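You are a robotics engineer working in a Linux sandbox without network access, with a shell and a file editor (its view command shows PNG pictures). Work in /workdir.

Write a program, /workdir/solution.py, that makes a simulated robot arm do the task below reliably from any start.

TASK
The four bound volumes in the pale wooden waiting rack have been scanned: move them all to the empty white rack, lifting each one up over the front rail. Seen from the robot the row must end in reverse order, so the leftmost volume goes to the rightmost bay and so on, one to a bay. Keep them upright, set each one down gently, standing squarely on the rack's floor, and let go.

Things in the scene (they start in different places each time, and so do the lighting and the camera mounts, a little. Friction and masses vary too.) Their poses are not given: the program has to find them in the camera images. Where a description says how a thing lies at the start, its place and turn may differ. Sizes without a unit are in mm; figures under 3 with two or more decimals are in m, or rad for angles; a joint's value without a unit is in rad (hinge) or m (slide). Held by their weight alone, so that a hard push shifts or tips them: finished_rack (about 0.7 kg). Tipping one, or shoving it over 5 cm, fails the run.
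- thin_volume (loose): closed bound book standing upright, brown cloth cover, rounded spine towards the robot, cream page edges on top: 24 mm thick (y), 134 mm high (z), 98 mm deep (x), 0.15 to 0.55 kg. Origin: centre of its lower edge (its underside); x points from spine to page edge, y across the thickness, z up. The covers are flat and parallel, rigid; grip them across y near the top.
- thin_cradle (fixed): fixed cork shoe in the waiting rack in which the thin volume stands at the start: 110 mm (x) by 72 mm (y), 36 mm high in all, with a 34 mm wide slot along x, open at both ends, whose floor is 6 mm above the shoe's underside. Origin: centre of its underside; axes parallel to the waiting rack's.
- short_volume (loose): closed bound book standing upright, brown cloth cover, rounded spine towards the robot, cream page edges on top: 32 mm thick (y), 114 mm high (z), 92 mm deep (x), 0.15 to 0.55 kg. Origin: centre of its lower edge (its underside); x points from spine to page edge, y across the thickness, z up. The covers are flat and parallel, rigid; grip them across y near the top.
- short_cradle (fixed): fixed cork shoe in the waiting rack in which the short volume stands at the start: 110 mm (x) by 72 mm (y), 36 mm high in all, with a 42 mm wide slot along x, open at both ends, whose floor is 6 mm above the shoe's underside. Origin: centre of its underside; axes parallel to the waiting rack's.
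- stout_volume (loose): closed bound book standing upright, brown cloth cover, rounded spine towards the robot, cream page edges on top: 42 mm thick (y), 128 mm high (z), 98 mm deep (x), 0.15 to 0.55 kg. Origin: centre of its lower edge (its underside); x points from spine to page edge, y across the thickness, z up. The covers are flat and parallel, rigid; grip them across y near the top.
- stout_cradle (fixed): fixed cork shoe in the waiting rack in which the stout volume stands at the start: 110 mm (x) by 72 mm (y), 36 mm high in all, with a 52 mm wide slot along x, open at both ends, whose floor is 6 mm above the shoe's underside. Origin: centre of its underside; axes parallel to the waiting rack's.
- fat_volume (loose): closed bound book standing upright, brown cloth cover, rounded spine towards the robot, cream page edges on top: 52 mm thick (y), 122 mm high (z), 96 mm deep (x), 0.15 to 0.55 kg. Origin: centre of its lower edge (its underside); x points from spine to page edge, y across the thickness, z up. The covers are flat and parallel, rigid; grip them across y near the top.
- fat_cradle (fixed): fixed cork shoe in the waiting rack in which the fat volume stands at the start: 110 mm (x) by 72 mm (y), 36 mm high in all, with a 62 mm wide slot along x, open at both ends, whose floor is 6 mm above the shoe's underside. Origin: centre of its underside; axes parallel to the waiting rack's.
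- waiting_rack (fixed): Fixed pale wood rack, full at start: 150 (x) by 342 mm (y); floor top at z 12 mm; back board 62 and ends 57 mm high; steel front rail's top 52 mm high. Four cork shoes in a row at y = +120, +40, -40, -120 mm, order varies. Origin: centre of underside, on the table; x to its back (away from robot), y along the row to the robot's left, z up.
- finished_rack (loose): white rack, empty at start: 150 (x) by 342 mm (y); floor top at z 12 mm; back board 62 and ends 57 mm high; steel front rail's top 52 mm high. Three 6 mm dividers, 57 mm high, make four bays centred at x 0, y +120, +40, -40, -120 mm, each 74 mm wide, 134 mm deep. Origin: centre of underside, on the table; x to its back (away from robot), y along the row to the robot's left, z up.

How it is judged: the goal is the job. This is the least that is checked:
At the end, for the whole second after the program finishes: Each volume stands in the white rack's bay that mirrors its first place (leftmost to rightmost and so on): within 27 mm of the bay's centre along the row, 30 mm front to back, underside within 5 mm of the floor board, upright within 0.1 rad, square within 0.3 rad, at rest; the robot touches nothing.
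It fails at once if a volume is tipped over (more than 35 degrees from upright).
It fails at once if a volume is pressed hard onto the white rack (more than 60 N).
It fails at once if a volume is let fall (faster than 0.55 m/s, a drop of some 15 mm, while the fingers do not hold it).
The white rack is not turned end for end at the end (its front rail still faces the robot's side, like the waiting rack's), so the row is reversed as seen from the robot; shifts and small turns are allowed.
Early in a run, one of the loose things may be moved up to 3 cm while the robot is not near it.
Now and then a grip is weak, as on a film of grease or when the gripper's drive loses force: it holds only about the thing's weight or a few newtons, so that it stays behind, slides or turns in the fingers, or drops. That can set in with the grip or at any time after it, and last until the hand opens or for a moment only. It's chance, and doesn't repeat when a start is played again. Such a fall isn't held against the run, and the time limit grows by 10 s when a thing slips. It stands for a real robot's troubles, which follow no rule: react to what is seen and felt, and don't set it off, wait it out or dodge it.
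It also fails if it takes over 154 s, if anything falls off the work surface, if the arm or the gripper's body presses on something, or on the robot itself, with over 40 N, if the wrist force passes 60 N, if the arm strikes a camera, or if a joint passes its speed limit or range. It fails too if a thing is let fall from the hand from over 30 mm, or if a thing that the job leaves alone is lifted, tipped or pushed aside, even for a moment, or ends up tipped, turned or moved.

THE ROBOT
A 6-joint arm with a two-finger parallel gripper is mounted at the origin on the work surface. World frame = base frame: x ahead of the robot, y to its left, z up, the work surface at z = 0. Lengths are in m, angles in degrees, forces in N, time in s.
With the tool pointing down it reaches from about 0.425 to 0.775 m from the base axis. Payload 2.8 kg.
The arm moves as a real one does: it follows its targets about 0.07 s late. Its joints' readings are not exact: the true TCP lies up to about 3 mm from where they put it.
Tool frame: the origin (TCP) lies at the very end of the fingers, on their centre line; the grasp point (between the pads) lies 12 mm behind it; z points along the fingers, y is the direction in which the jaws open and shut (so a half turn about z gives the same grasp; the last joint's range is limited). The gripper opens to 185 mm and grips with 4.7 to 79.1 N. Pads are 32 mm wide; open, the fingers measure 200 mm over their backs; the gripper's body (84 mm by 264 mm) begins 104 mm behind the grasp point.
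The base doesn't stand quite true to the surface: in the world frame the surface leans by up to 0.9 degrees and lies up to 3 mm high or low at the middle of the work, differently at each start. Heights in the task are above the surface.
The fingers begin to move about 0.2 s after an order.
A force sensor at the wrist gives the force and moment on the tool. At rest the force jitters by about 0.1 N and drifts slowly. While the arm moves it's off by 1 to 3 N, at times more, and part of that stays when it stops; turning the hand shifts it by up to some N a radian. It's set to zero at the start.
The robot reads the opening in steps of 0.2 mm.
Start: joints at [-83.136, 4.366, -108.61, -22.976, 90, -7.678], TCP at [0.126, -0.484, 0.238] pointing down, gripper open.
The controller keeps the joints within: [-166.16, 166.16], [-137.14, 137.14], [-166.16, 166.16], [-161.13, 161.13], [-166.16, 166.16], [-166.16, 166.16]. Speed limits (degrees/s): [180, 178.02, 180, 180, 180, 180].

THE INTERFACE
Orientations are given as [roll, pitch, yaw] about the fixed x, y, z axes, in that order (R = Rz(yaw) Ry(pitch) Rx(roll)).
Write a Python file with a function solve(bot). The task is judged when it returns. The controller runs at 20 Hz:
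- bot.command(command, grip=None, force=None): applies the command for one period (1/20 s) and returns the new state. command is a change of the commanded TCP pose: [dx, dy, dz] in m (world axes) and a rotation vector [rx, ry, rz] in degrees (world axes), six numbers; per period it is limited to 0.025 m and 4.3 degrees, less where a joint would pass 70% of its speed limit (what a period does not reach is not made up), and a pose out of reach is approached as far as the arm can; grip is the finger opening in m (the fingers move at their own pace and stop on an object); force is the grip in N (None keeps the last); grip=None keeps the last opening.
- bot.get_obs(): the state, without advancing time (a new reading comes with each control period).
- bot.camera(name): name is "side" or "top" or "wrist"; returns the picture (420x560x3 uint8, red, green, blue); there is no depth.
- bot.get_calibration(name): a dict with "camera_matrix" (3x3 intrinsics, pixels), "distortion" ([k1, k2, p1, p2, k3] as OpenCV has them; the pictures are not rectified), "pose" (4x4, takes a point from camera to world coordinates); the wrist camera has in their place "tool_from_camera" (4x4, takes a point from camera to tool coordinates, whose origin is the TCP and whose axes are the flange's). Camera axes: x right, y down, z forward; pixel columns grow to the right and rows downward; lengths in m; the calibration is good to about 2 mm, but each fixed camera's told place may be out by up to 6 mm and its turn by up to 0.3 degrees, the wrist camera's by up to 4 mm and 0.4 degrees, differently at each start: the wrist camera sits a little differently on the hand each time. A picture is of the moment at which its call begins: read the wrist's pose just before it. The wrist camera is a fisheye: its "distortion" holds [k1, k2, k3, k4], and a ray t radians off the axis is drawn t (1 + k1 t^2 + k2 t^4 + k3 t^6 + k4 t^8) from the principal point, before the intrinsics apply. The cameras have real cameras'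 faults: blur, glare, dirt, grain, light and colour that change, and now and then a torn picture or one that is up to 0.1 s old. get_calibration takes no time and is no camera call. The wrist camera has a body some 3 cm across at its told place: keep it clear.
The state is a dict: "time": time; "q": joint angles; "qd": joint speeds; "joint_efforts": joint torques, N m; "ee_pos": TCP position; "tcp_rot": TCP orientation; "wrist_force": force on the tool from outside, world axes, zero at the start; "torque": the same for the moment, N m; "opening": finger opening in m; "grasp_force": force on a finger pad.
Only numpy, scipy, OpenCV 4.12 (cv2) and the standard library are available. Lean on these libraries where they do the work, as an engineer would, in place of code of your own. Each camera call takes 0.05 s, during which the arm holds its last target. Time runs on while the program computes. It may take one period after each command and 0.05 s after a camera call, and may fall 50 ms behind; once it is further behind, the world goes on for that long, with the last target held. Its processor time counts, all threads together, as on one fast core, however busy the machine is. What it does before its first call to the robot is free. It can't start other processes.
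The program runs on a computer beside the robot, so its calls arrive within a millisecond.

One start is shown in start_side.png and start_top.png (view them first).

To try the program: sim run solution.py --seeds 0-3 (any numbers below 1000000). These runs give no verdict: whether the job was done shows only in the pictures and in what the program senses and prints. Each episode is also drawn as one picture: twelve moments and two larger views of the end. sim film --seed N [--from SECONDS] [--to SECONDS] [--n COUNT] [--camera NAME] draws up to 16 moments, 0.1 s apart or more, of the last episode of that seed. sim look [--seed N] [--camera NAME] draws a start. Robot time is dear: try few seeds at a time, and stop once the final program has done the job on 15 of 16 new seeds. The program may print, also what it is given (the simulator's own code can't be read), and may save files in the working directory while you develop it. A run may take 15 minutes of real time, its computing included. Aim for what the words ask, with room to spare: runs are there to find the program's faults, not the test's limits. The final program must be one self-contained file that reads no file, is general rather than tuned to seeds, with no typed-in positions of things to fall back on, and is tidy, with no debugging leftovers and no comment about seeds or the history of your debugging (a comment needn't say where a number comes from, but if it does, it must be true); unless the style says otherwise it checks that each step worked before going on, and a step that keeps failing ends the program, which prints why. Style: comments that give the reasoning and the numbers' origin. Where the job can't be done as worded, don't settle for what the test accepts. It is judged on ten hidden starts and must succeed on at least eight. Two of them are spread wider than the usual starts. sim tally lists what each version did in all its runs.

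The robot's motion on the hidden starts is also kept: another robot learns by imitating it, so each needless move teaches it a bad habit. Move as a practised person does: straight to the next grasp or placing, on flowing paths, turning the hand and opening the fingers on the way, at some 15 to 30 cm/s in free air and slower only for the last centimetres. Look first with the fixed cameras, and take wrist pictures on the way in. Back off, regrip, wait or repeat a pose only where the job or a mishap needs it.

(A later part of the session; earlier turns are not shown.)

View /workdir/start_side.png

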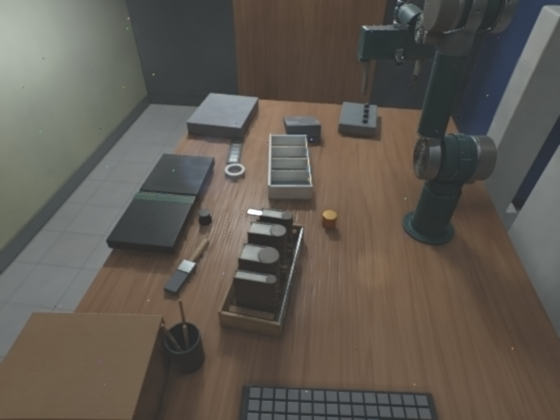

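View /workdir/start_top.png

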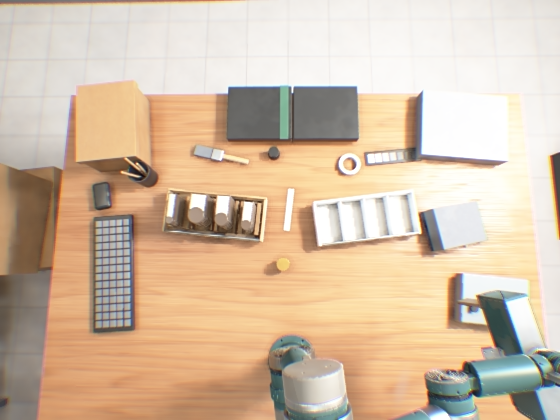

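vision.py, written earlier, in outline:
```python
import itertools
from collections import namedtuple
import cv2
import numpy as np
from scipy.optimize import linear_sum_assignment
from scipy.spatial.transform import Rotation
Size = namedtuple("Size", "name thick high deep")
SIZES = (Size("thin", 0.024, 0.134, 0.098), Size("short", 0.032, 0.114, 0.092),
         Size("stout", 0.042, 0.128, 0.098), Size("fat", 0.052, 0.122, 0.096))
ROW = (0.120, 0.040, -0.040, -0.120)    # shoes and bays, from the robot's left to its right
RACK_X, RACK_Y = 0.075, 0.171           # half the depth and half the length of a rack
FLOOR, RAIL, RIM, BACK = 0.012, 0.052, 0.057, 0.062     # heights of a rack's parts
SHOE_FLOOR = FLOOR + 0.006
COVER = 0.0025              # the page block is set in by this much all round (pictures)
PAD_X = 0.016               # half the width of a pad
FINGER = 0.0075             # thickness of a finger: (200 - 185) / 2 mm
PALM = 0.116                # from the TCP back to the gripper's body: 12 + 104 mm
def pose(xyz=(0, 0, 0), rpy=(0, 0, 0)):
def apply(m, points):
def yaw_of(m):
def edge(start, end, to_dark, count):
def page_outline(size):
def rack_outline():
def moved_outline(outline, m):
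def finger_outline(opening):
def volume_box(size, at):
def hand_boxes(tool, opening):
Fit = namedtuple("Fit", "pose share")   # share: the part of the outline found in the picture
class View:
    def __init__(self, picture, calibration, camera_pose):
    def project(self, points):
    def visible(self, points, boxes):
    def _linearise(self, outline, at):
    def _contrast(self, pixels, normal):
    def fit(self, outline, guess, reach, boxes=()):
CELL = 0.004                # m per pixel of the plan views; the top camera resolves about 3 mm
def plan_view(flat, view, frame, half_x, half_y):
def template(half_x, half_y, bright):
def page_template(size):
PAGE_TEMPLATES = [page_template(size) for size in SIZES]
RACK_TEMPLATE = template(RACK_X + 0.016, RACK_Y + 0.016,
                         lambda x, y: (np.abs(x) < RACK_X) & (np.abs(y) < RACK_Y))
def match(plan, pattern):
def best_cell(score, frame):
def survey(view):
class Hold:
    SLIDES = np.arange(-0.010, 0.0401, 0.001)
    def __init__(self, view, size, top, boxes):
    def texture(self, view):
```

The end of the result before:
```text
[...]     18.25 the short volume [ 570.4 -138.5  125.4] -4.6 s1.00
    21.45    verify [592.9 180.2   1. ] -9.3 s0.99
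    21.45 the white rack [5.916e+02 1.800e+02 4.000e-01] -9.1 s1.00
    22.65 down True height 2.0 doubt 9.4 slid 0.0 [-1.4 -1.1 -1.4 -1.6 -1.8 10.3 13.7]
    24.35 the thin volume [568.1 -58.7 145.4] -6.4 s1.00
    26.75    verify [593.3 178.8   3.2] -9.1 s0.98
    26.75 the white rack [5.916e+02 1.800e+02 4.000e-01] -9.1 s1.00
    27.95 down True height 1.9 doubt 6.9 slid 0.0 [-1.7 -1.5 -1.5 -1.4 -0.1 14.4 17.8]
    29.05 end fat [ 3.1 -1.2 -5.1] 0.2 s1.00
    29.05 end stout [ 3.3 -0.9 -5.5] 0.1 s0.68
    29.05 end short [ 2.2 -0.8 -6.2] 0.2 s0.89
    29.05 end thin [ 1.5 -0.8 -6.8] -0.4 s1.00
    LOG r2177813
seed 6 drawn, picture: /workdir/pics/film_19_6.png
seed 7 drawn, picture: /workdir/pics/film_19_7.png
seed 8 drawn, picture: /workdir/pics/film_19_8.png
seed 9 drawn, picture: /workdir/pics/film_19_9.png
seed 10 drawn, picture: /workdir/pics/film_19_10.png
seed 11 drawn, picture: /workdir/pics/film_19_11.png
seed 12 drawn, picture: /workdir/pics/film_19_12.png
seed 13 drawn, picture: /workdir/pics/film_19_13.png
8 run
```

```bash
cd /workdir; python3 - <<'E'
import pickle,glob,numpy as np,cv2
for n in sorted(glob.glob('data/r*.pkl')):
    L=pickle.load(open(n,'rb')); g=np.array([s[3]['grasp_force'] for s in L['steps']]); 
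    m=(g[1:-1]>0)&(g[1:-1]<18)&(g[:-2]>0)&(g[2:]>0)
    print(n,m.sum(),g[1:-1][m].round(1))
rows=[]
for n,ts in [('r2176881',(5,10.6)),('r2176804',(11.5,16.5)),('r2176940',(14,18.6)),('r2177933',(5,10.4)),('r2177844',(3,8.3))]:
    L=pickle.load(open(f'data/{n}.pkl','rb'))
    I=[cv2.resize(im[170:275,245:325,::-1],None,fx=3.4,fy=3.4,interpolation=cv2.INTER_CUBIC) for k,o,im in L['shots'] if k=='wrist' and ts[0]<o['time']<ts[1]]
    I.append(cv2.resize(L['shots'][1][2][170:275,170:390,::-1],None,fx=3.4,fy=3.4,interpolation=cv2.INTER_CUBIC))
    rows.append(np.hstack(I))
cv2.imwrite('w1.png',np.vstack(rows))
E
python3 viz.py r2177844 1 18
```

View /workdir/w1.png

View /workdir/m.png

```text
data/r2168748.pkl 0 []
data/r2168750.pkl 0 []
data/r2172958.pkl 0 []
data/r2173026.pkl 0 []
data/r2173083.pkl 0 []
data/r2173197.pkl 0 []
data/r2174465.pkl 20 [0.1 0.1 0.1 0.1 0.1 0.1 0.4 0.3 0.5 0.5 0.3 0.3 0.3 0.4 0.4 0.4 0.4 0.4
 0.4 0.4]
data/r2174938.pkl 44 [0.1 0.1 0.1 0.  0.1 0.1 0.1 0.1 0.1 0.1 0.1 0.1 0.1 0.1 0.1 0.1 0.1 0.1
 0.1 0.  0.  0.1 0.1 0.1 0.1 0.  0.  0.2 0.2 0.5 0.5 0.3 0.3 0.3 0.3 0.3
 0.3 0.3 0.3 0.3 0.3 0.3 0.3 0.3]
data/r2176804.pkl 0 []
data/r2176878.pkl 0 []
data/r2176881.pkl 0 []
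data/r2176940.pkl 0 []
data/r2177807.pkl 0 []
data/r2177813.pkl 0 []
data/r2177844.pkl 0 []
data/r2177933.pkl 2 [12.6 11.6]
```

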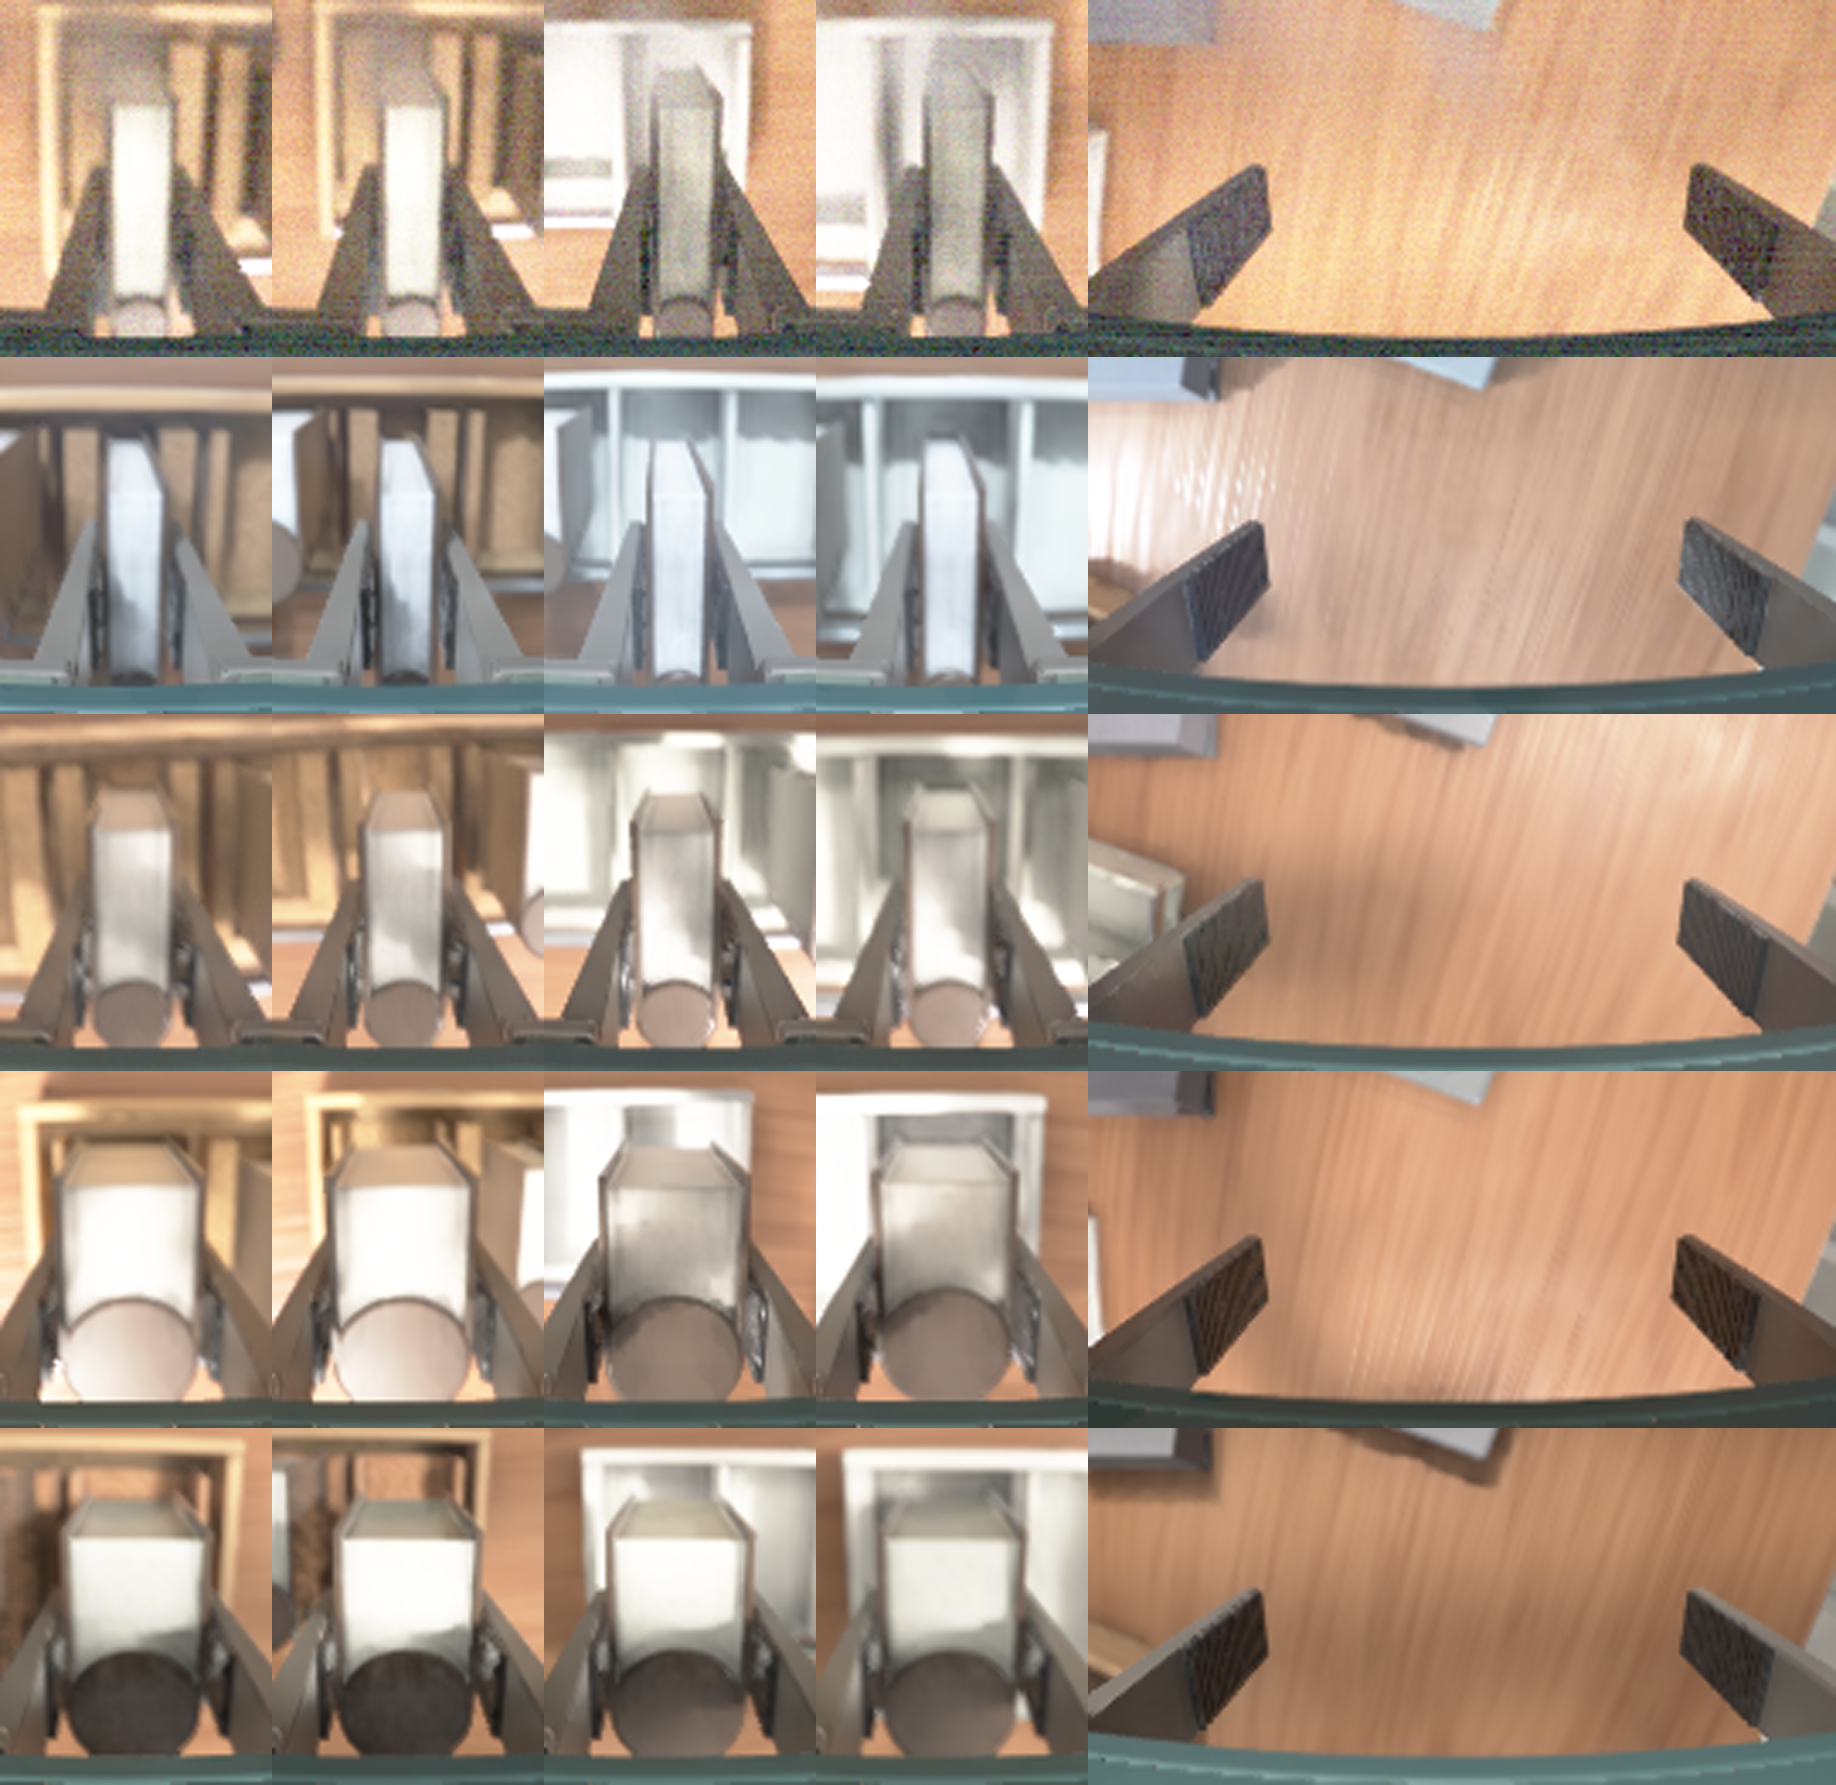

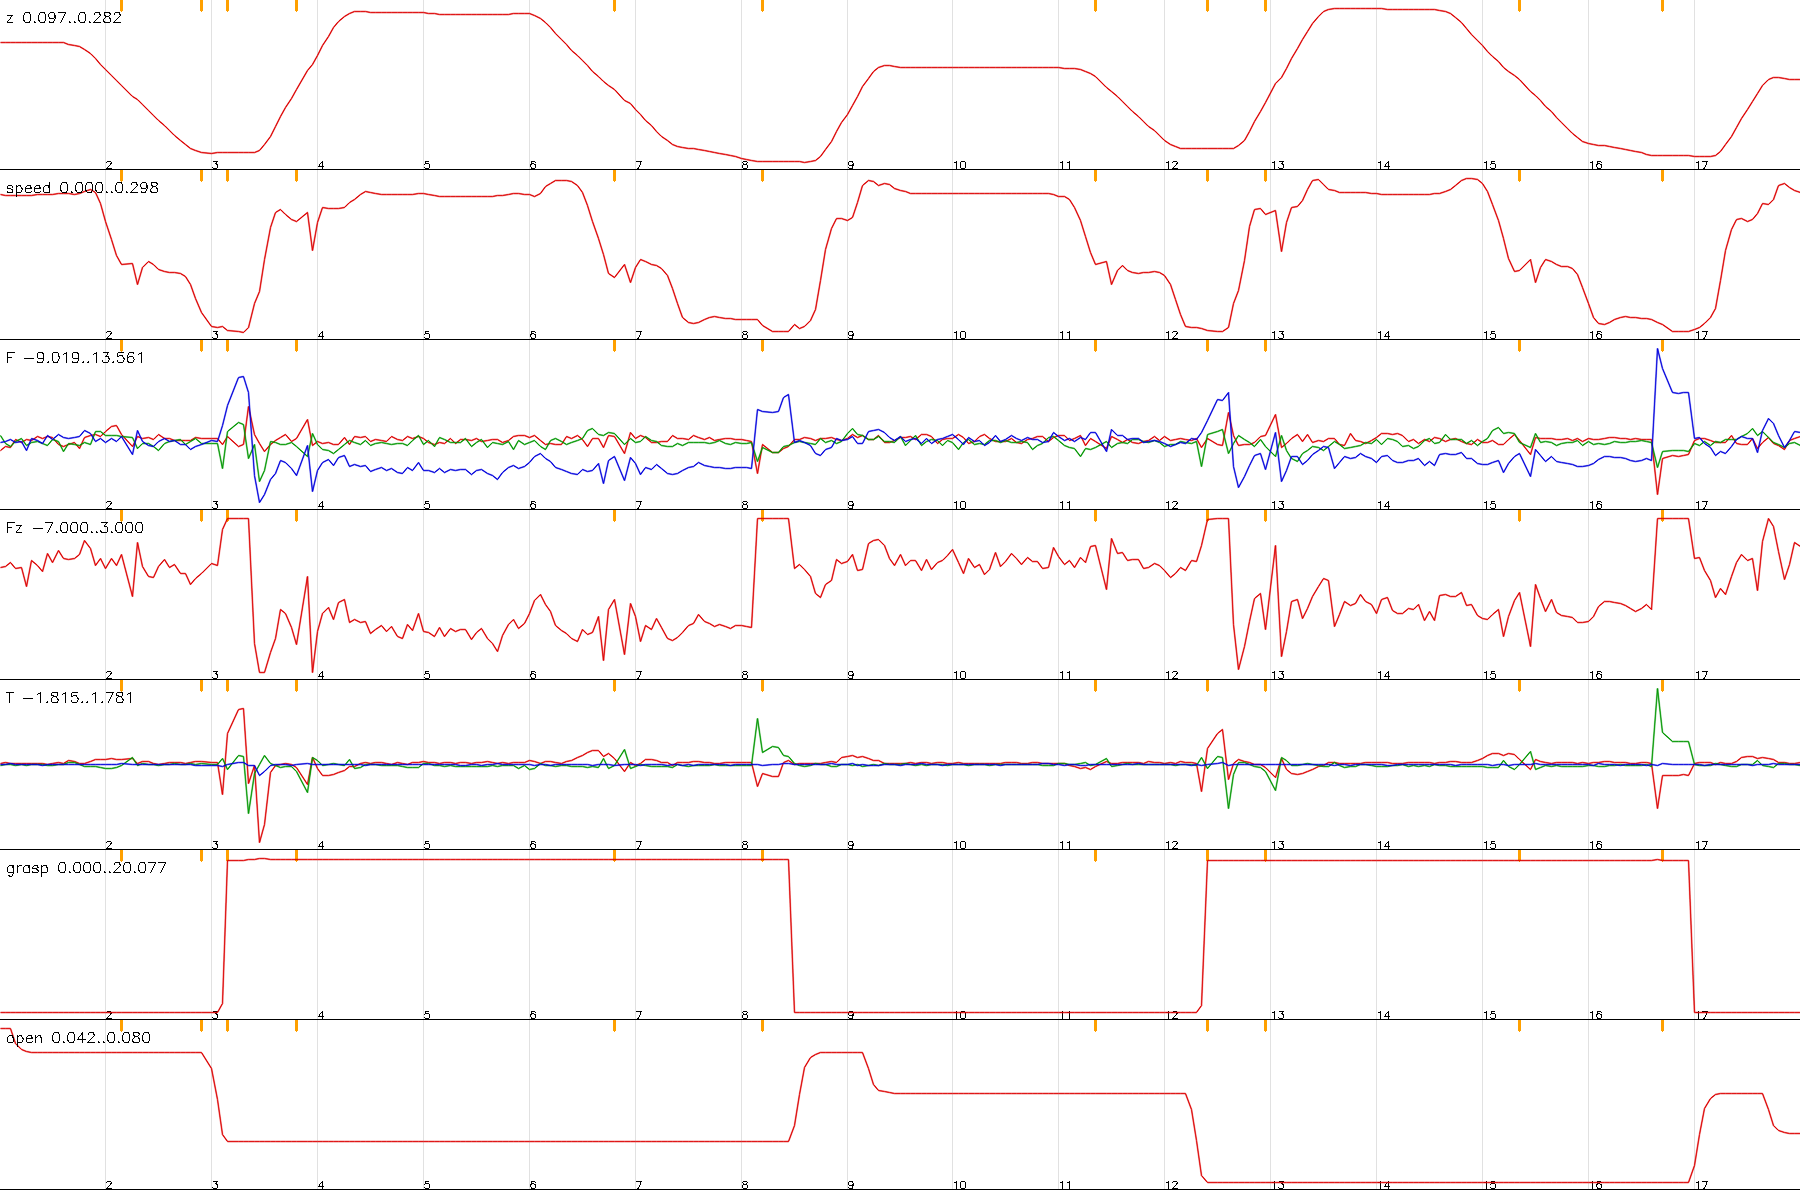

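```bash
cd /workdir; cat > t5.py <<'E'
from vision import *
import pickle,sys,glob,time
np.set_printoptions(precision=2,suppress=True,linewidth=170)
logs={n:pickle.load(open(n,'rb')) for n in sorted(glob.glob('data/r*.pkl'))}
seq=[]
for name,L in logs.items():
    c=L['cal']['wrist']
    n,o,im=L['shots'][1]; v=View(im,c,c['tool_from_camera']); ol=finger_outline(o['opening']); f=v.fit(ol,np.eye(4),(.007,.007,.005,0,0,0)); M=np.linalg.inv(f.pose)@c['tool_from_camera']
    px,nr,_=v._linearise(ol,f.pose); off=np.arange(-3,3.01,.1); m=off[v._contrast(px[:,None]+off[:,None]*nr[:,None],nr).argmax(1)].reshape(6,10)
    print(name[-11:-4],f.pose[:3,3]*1e3,round(f.share,2),m[:,:4].mean(1),m[:,-4:].mean(1))
    cur=None
    for n,o,im in L['shots']:
        if n!='wrist': continue
        sz=[z for z in SIZES if abs(z.thick-o['opening'])<.0015]
        if not sz: cur=None; continue
        if cur is None: cur=[]; seq.append((name,sz[0],cur))
        cur.append((o,View(im,c,M)))
def mk(kind):
    class H(Hold):
        def texture(s,view):
            light=np.log(view.grey+20)
            if kind=='hp': d=np.tanh((light-cv2.GaussianBlur(light,(0,0),1.5))/.03)
            if kind=='dy': d=np.tanh(cv2.Sobel(light,-1,0,1,scale=1/8)/.03)
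            if kind=='ady': d=np.tanh(np.abs(cv2.Sobel(light,-1,0,1,scale=1/8))/.03)
            if kind=='dy2': d=np.tanh(cv2.Sobel(light,-1,0,1,scale=1/8)/.08)
            if kind=='both':
                a=np.tanh(cv2.Sobel(light,-1,0,1,scale=1/8)/.04); d=a+.3*np.tanh((light-cv2.GaussianBlur(light,(0,0),1.5))/.03)
            p=cv2.remap(d,s.pixels,None,cv2.INTER_LINEAR); p-=p.mean(1,keepdims=True); return p/np.linalg.norm(p,axis=1,keepdims=True)
    return H
for kind in ('hp','dy','ady','dy2','both'):
    E=[];P=[]
    for name,sz,cur in seq:
        h=mk(kind)(cur[0][1],sz,pose((0,0,-.04),(np.pi,0,0)),[(np.eye(4),(-.036,-.13,-.2),(.036,.13,-.12))])
        for o,v in cur[1:]:
            l=h.texture(v)@h.reference; b=l.argmax()
            if '2174' in name: P.append((round(h.SLIDES[b]*1e3),round(float(l[b]-l[h.still]),2)))
            else: E.append((h.SLIDES[b]*1e3,l[b],l[b]-l[h.still]))
    E=np.array(E); print(kind,len(E),'n>5:',(abs(E[:,0])>5.5).sum(),E[abs(E[:,0])>5.5].round(2).tolist(),'\n  probe',P)
d=pickle.load(open('data/q0.pkl','rb'))
a=cv2.resize(d['shots'][0][2][60:220,40:200,::-1],None,fx=5,fy=5,interpolation=cv2.INTER_CUBIC); b=cv2.resize(d['shots'][2][2][260:420,60:260,::-1],None,fx=5,fy=5,interpolation=cv2.INTER_CUBIC)
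cv2.imwrite('m.png',np.hstack([a,b]))
L=logs['data/r2177933.pkl']
g=[s[3] for s in L['steps']]
for i,o in enumerate(g):
    if 11<o['grasp_force']<13: print([(round(p['time'],2),round(p['grasp_force'],1)) for p in g[i-2:i+3]])
E
OMP_NUM_THREADS=1 python3 t5.py
```

View /workdir/m.png

```text
2168748 [-1.43 -3.63 -2.63] 0.97 [ 0.15  0.08  0.8  -0.2   0.33  0.35] [ 0.23  0.13  0.18 -0.2   0.6   0.1 ]
2168750 [-2.72 -0.21 -1.21] 0.98 [0.13 0.33 0.55 0.2  0.3  0.75] [ 0.03  0.4  -0.35 -0.05  0.35  0.4 ]
2172958 [ 0.38 -1.09 -3.97] 0.8 [0.   0.1  1.63 0.   0.75 0.6 ] [ 0.35  0.3   3.   -0.1   0.7   0.13]
2173026 [-2.72 -0.21 -1.21] 0.98 [0.13 0.33 0.55 0.2  0.3  0.75] [ 0.03  0.4  -0.35 -0.05  0.35  0.4 ]
2173083 [ 1.03 -0.75  0.82] 0.95 [ 0.23  0.15  0.88 -0.3   0.5   0.33] [ 0.4   0.05  0.18 -0.25  0.6  -0.17]
2173197 [ 3.07 -0.15 -0.7 ] 0.98 [-0.12  0.35  0.55  0.05  0.28  0.75] [-0.12  0.48 -0.07  0.1   0.28  0.03]
2174465 [ 0.38 -1.09 -3.97] 0.8 [0.   0.1  1.63 0.   0.75 0.6 ] [ 0.35  0.3   3.   -0.1   0.7   0.13]
2174938 [ 3.07 -0.15 -0.7 ] 0.98 [-0.12  0.35  0.55  0.05  0.28  0.75] [-0.12  0.48 -0.07  0.1   0.28  0.03]
2176804 [-0.06 -1.62 -2.87] 0.9 [ 0.45  0.13  1.08 -0.1   0.55  2.85] [ 0.35  0.2   0.15 -0.12  0.6   2.3 ]
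2176878 [ 0.3   0.77 -2.85] 1.0 [ 0.15  0.28  0.43 -0.02  0.35  0.45] [ 0.08  0.13  0.13 -0.07  0.38  0.18]
2176881 [-0.09  0.25 -4.81] 1.0 [ 0.4  -0.1   0.65 -0.2   0.45  0.5 ] [ 0.3   0.13  0.28 -0.02  0.65 -0.35]
2176940 [-4.35 -1.08 -1.38] 0.52 [ 0.95  2.63  0.58 -0.2   1.35  0.05] [ 1.08  2.85  0.5  -0.2   1.43  1.35]
2177807 [-3.08  0.63 -1.15] 1.0 [-0.07  0.35  0.45  0.03  0.33  0.43] [-0.15  0.48  0.25 -0.05  0.35  0.08]
2177813 [ 0.2   1.27 -3.97] 0.93 [0.23 0.45 0.53 0.13 0.35 1.48] [ 0.13  0.45 -0.1   0.1   0.38  0.08]
2177844 [-4.15 -1.62 -4.63] 0.63 [0.6  2.73 0.78 0.58 2.93 0.  ] [ 0.18  2.98  0.25  0.    3.   -0.2 ]
2177933 [-2.09 -3.65 -0.05] 0.98 [ 0.25  0.18  0.73 -0.27  0.6   0.38] [ 0.13  0.05  0.33  0.    0.6  -0.02]
hp 161 n>5: 7 [[8.0, 0.83, 0.03], [9.0, 0.87, 0.04], [6.0, 0.73, 0.06], [6.0, 0.77, 0.06], [7.0, 0.72, 0.08], [11.0, 0.7, 0.31], [8.0, 0.82, 0.09]] 
  probe [(4, 0.02), (13, 0.19), (21, 0.3), (31, 0.46), (4, 0.06), (14, 0.35), (22, 0.65), (32, 0.87), (-5, 0.01), (3, 0.02), (10, 0.11), (23, 0.34), (2, 0.01), (11, 0.33), (18, 0.66), (25, 0.51)]
dy 161 n>5: 13 [[26.0, 0.57, 0.15], [36.0, 0.22, 0.03], [14.0, 0.42, 0.03], [23.0, 0.62, 0.06], [-6.0, 0.35, 0.04], [-10.0, 0.2, 0.09], [40.0, 0.15, 0.05], [-7.0, 0.25, 0.08], [40.0, 0.2, 0.05], [-6.0, 0.56, 0.06], [6.0, 0.64, 0.05], [6.0, 0.55, 0.07], [6.0, 0.58, 0.05]] 
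  probe [(6, 0.06), (13, 0.22), (20, 0.34), (31, 0.5), (7, 0.1), (12, 0.26), (21, 0.47), (31, 0.6), (3, 0.01), (19, 0.21), (28, 0.33), (30, 0.48), (2, 0.02), (8, 0.1), (12, 0.08), (28, 0.13)]
ady 161 n>5: 12 [[8.0, 0.29, 0.08], [6.0, 0.18, 0.05], [12.0, 0.51, 0.09], [10.0, 0.44, 0.08], [7.0, 0.67, 0.04], [18.0, 0.71, 0.04], [17.0, 0.32, 0.05], [8.0, 0.37, 0.1], [6.0, 0.32, 0.06], [9.0, 0.23, 0.12], [7.0, 0.36, 0.08], [6.0, 0.28, 0.04]] 
  probe [(6, 0.1), (12, 0.35), (20, 0.51), (30, 0.71), (7, 0.12), (12, 0.29), (19, 0.5), (30, 0.67), (2, 0.02), (13, 0.15), (19, 0.33), (33, 0.28), (3, 0.05), (12, 0.27), (17, 0.36), (30, 0.37)]
dy2 161 n>5: 15 [[-6.0, 0.59, 0.08], [8.0, 0.53, 0.1], [6.0, 0.37, 0.06], [10.0, 0.44, 0.04], [17.0, 0.64, 0.11], [14.0, 0.7, 0.05], [11.0, 0.6, 0.08], [6.0, 0.73, 0.06], [-10.0, 0.3, 0.06], [-10.0, 0.2, 0.09], [-7.0, 0.26, 0.17], [40.0, 0.17, 0.05], [-6.0, 0.56, 0.08], [6.0, 0.73, 0.09], [6.0, 0.7, 0.07]] 
  probe [(6, 0.06), (12, 0.23), (20, 0.39), (30, 0.52), (6, 0.1), (12, 0.29), (20, 0.53), (31, 0.64), (2, 0.01), (19, 0.18), (28, 0.26), (35, 0.4), (3, 0.03), (7, 0.11), (8, 0.08), (30, 0.12)]
both 161 n>5: 6 [[9.0, 0.57, 0.1], [7.0, 0.75, 0.02], [7.0, 0.79, 0.02], [-7.0, 0.4, 0.07], [6.0, 0.62, 0.05], [6.0, 0.67, 0.05]] 
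  probe [(6, 0.06), (13, 0.21), (20, 0.34), (30, 0.48), (6, 0.09), (12, 0.28), (21, 0.53), (31, 0.64), (2, 0.01), (16, 0.16), (25, 0.26), (31, 0.46), (2, 0.02), (8, 0.15), (15, 0.16), (26, 0.16)]
[(23.4, 19.9), (23.45, 19.9), (23.5, 12.6), (23.55, 11.6), (23.6, 20.0)]
[(23.45, 19.9), (23.5, 12.6), (23.55, 11.6), (23.6, 20.0), (23.65, 20.0)]
```

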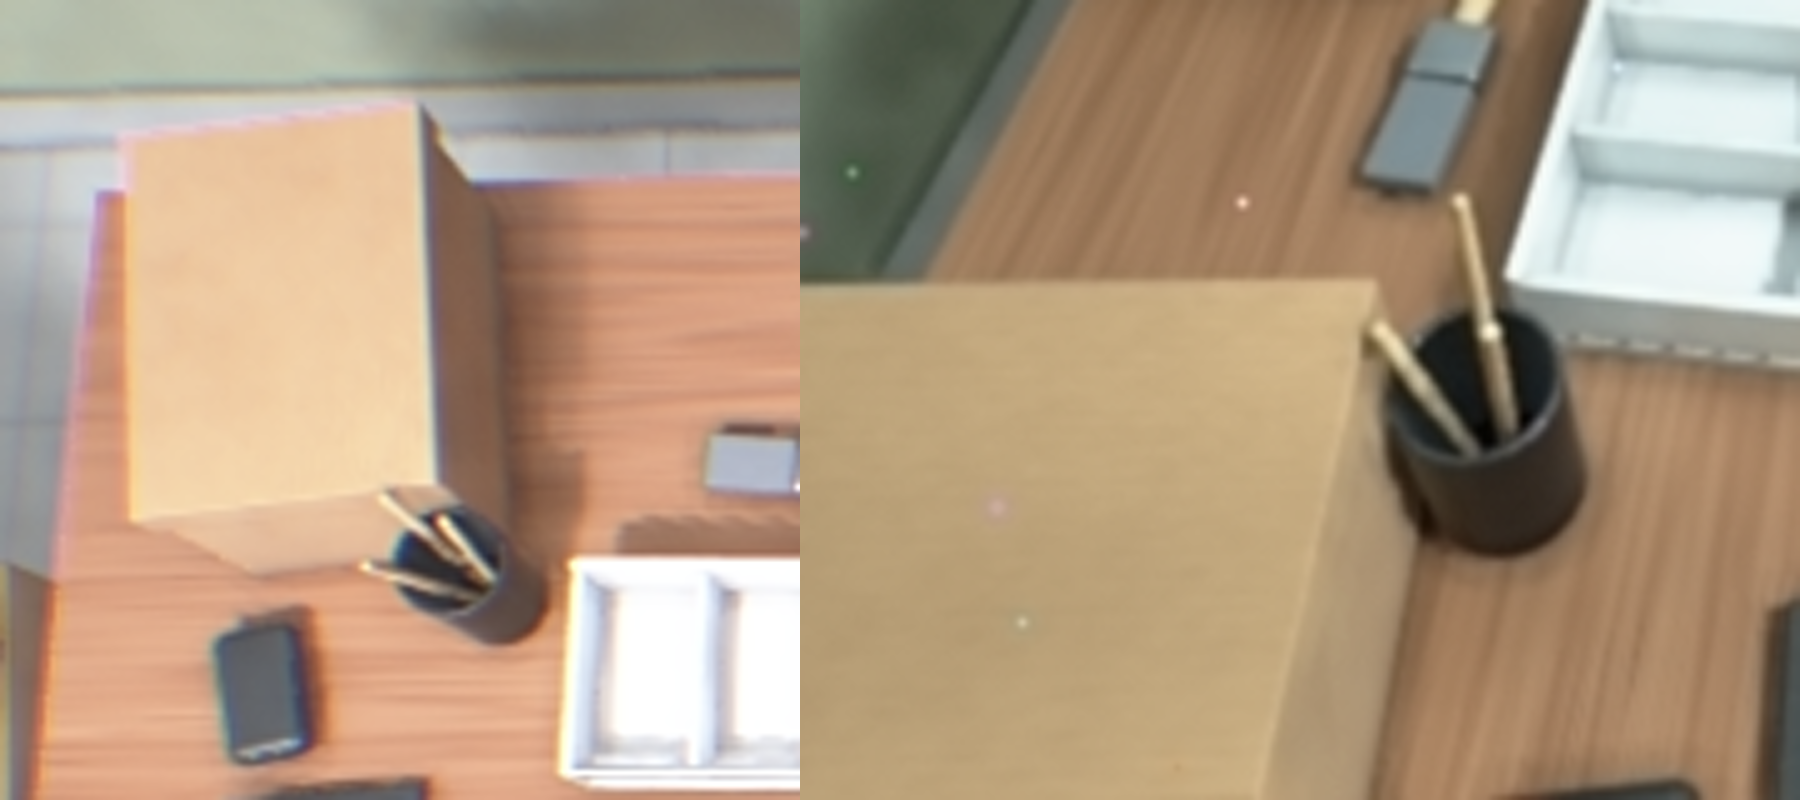

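```bash
cd /workdir; python3 - <<'E'
import pickle,numpy as np,cv2
d=pickle.load(open('data/q0.pkl','rb'))
def ray(n,u):
    c=d[n+'_cal']; p=cv2.undistortPoints(np.array([[u]],float),c['camera_matrix'],c['distortion'])[0,0]; r=c['pose'][:3,:3]@np.r_[p,1]; return c['pose'][:3,3],r
for nm,a,b in [('box',(436,484),(1375,280)),('pen',(440,520),(1460,198)),('pen',(382,495),(1376,326)),('pen',(365,566),(1492,330))]:
    o1,r1=ray('top',(40+a[0]/5-.4,60+a[1]/5-.4)); o2,r2=ray('side',(60+(b[0]-800)/5-.4,260+b[1]/5-.4))
    t=np.linalg.lstsq(np.c_[r1,-r2],o2-o1,rcond=None)[0]; print(nm,(o1+t[0]*r1).round(3),(o2+t[1]*r2).round(3))
E
python3 viz.py r2177933 22 28
```

View /workdir/m.png

```text
box [0.649 0.512 0.153] [0.654 0.512 0.155]
pen [0.614 0.493 0.189] [0.617 0.493 0.19 ]
pen [0.638 0.54  0.167] [0.642 0.54  0.169]
pen [0.589 0.543 0.178] [0.593 0.543 0.179]
```

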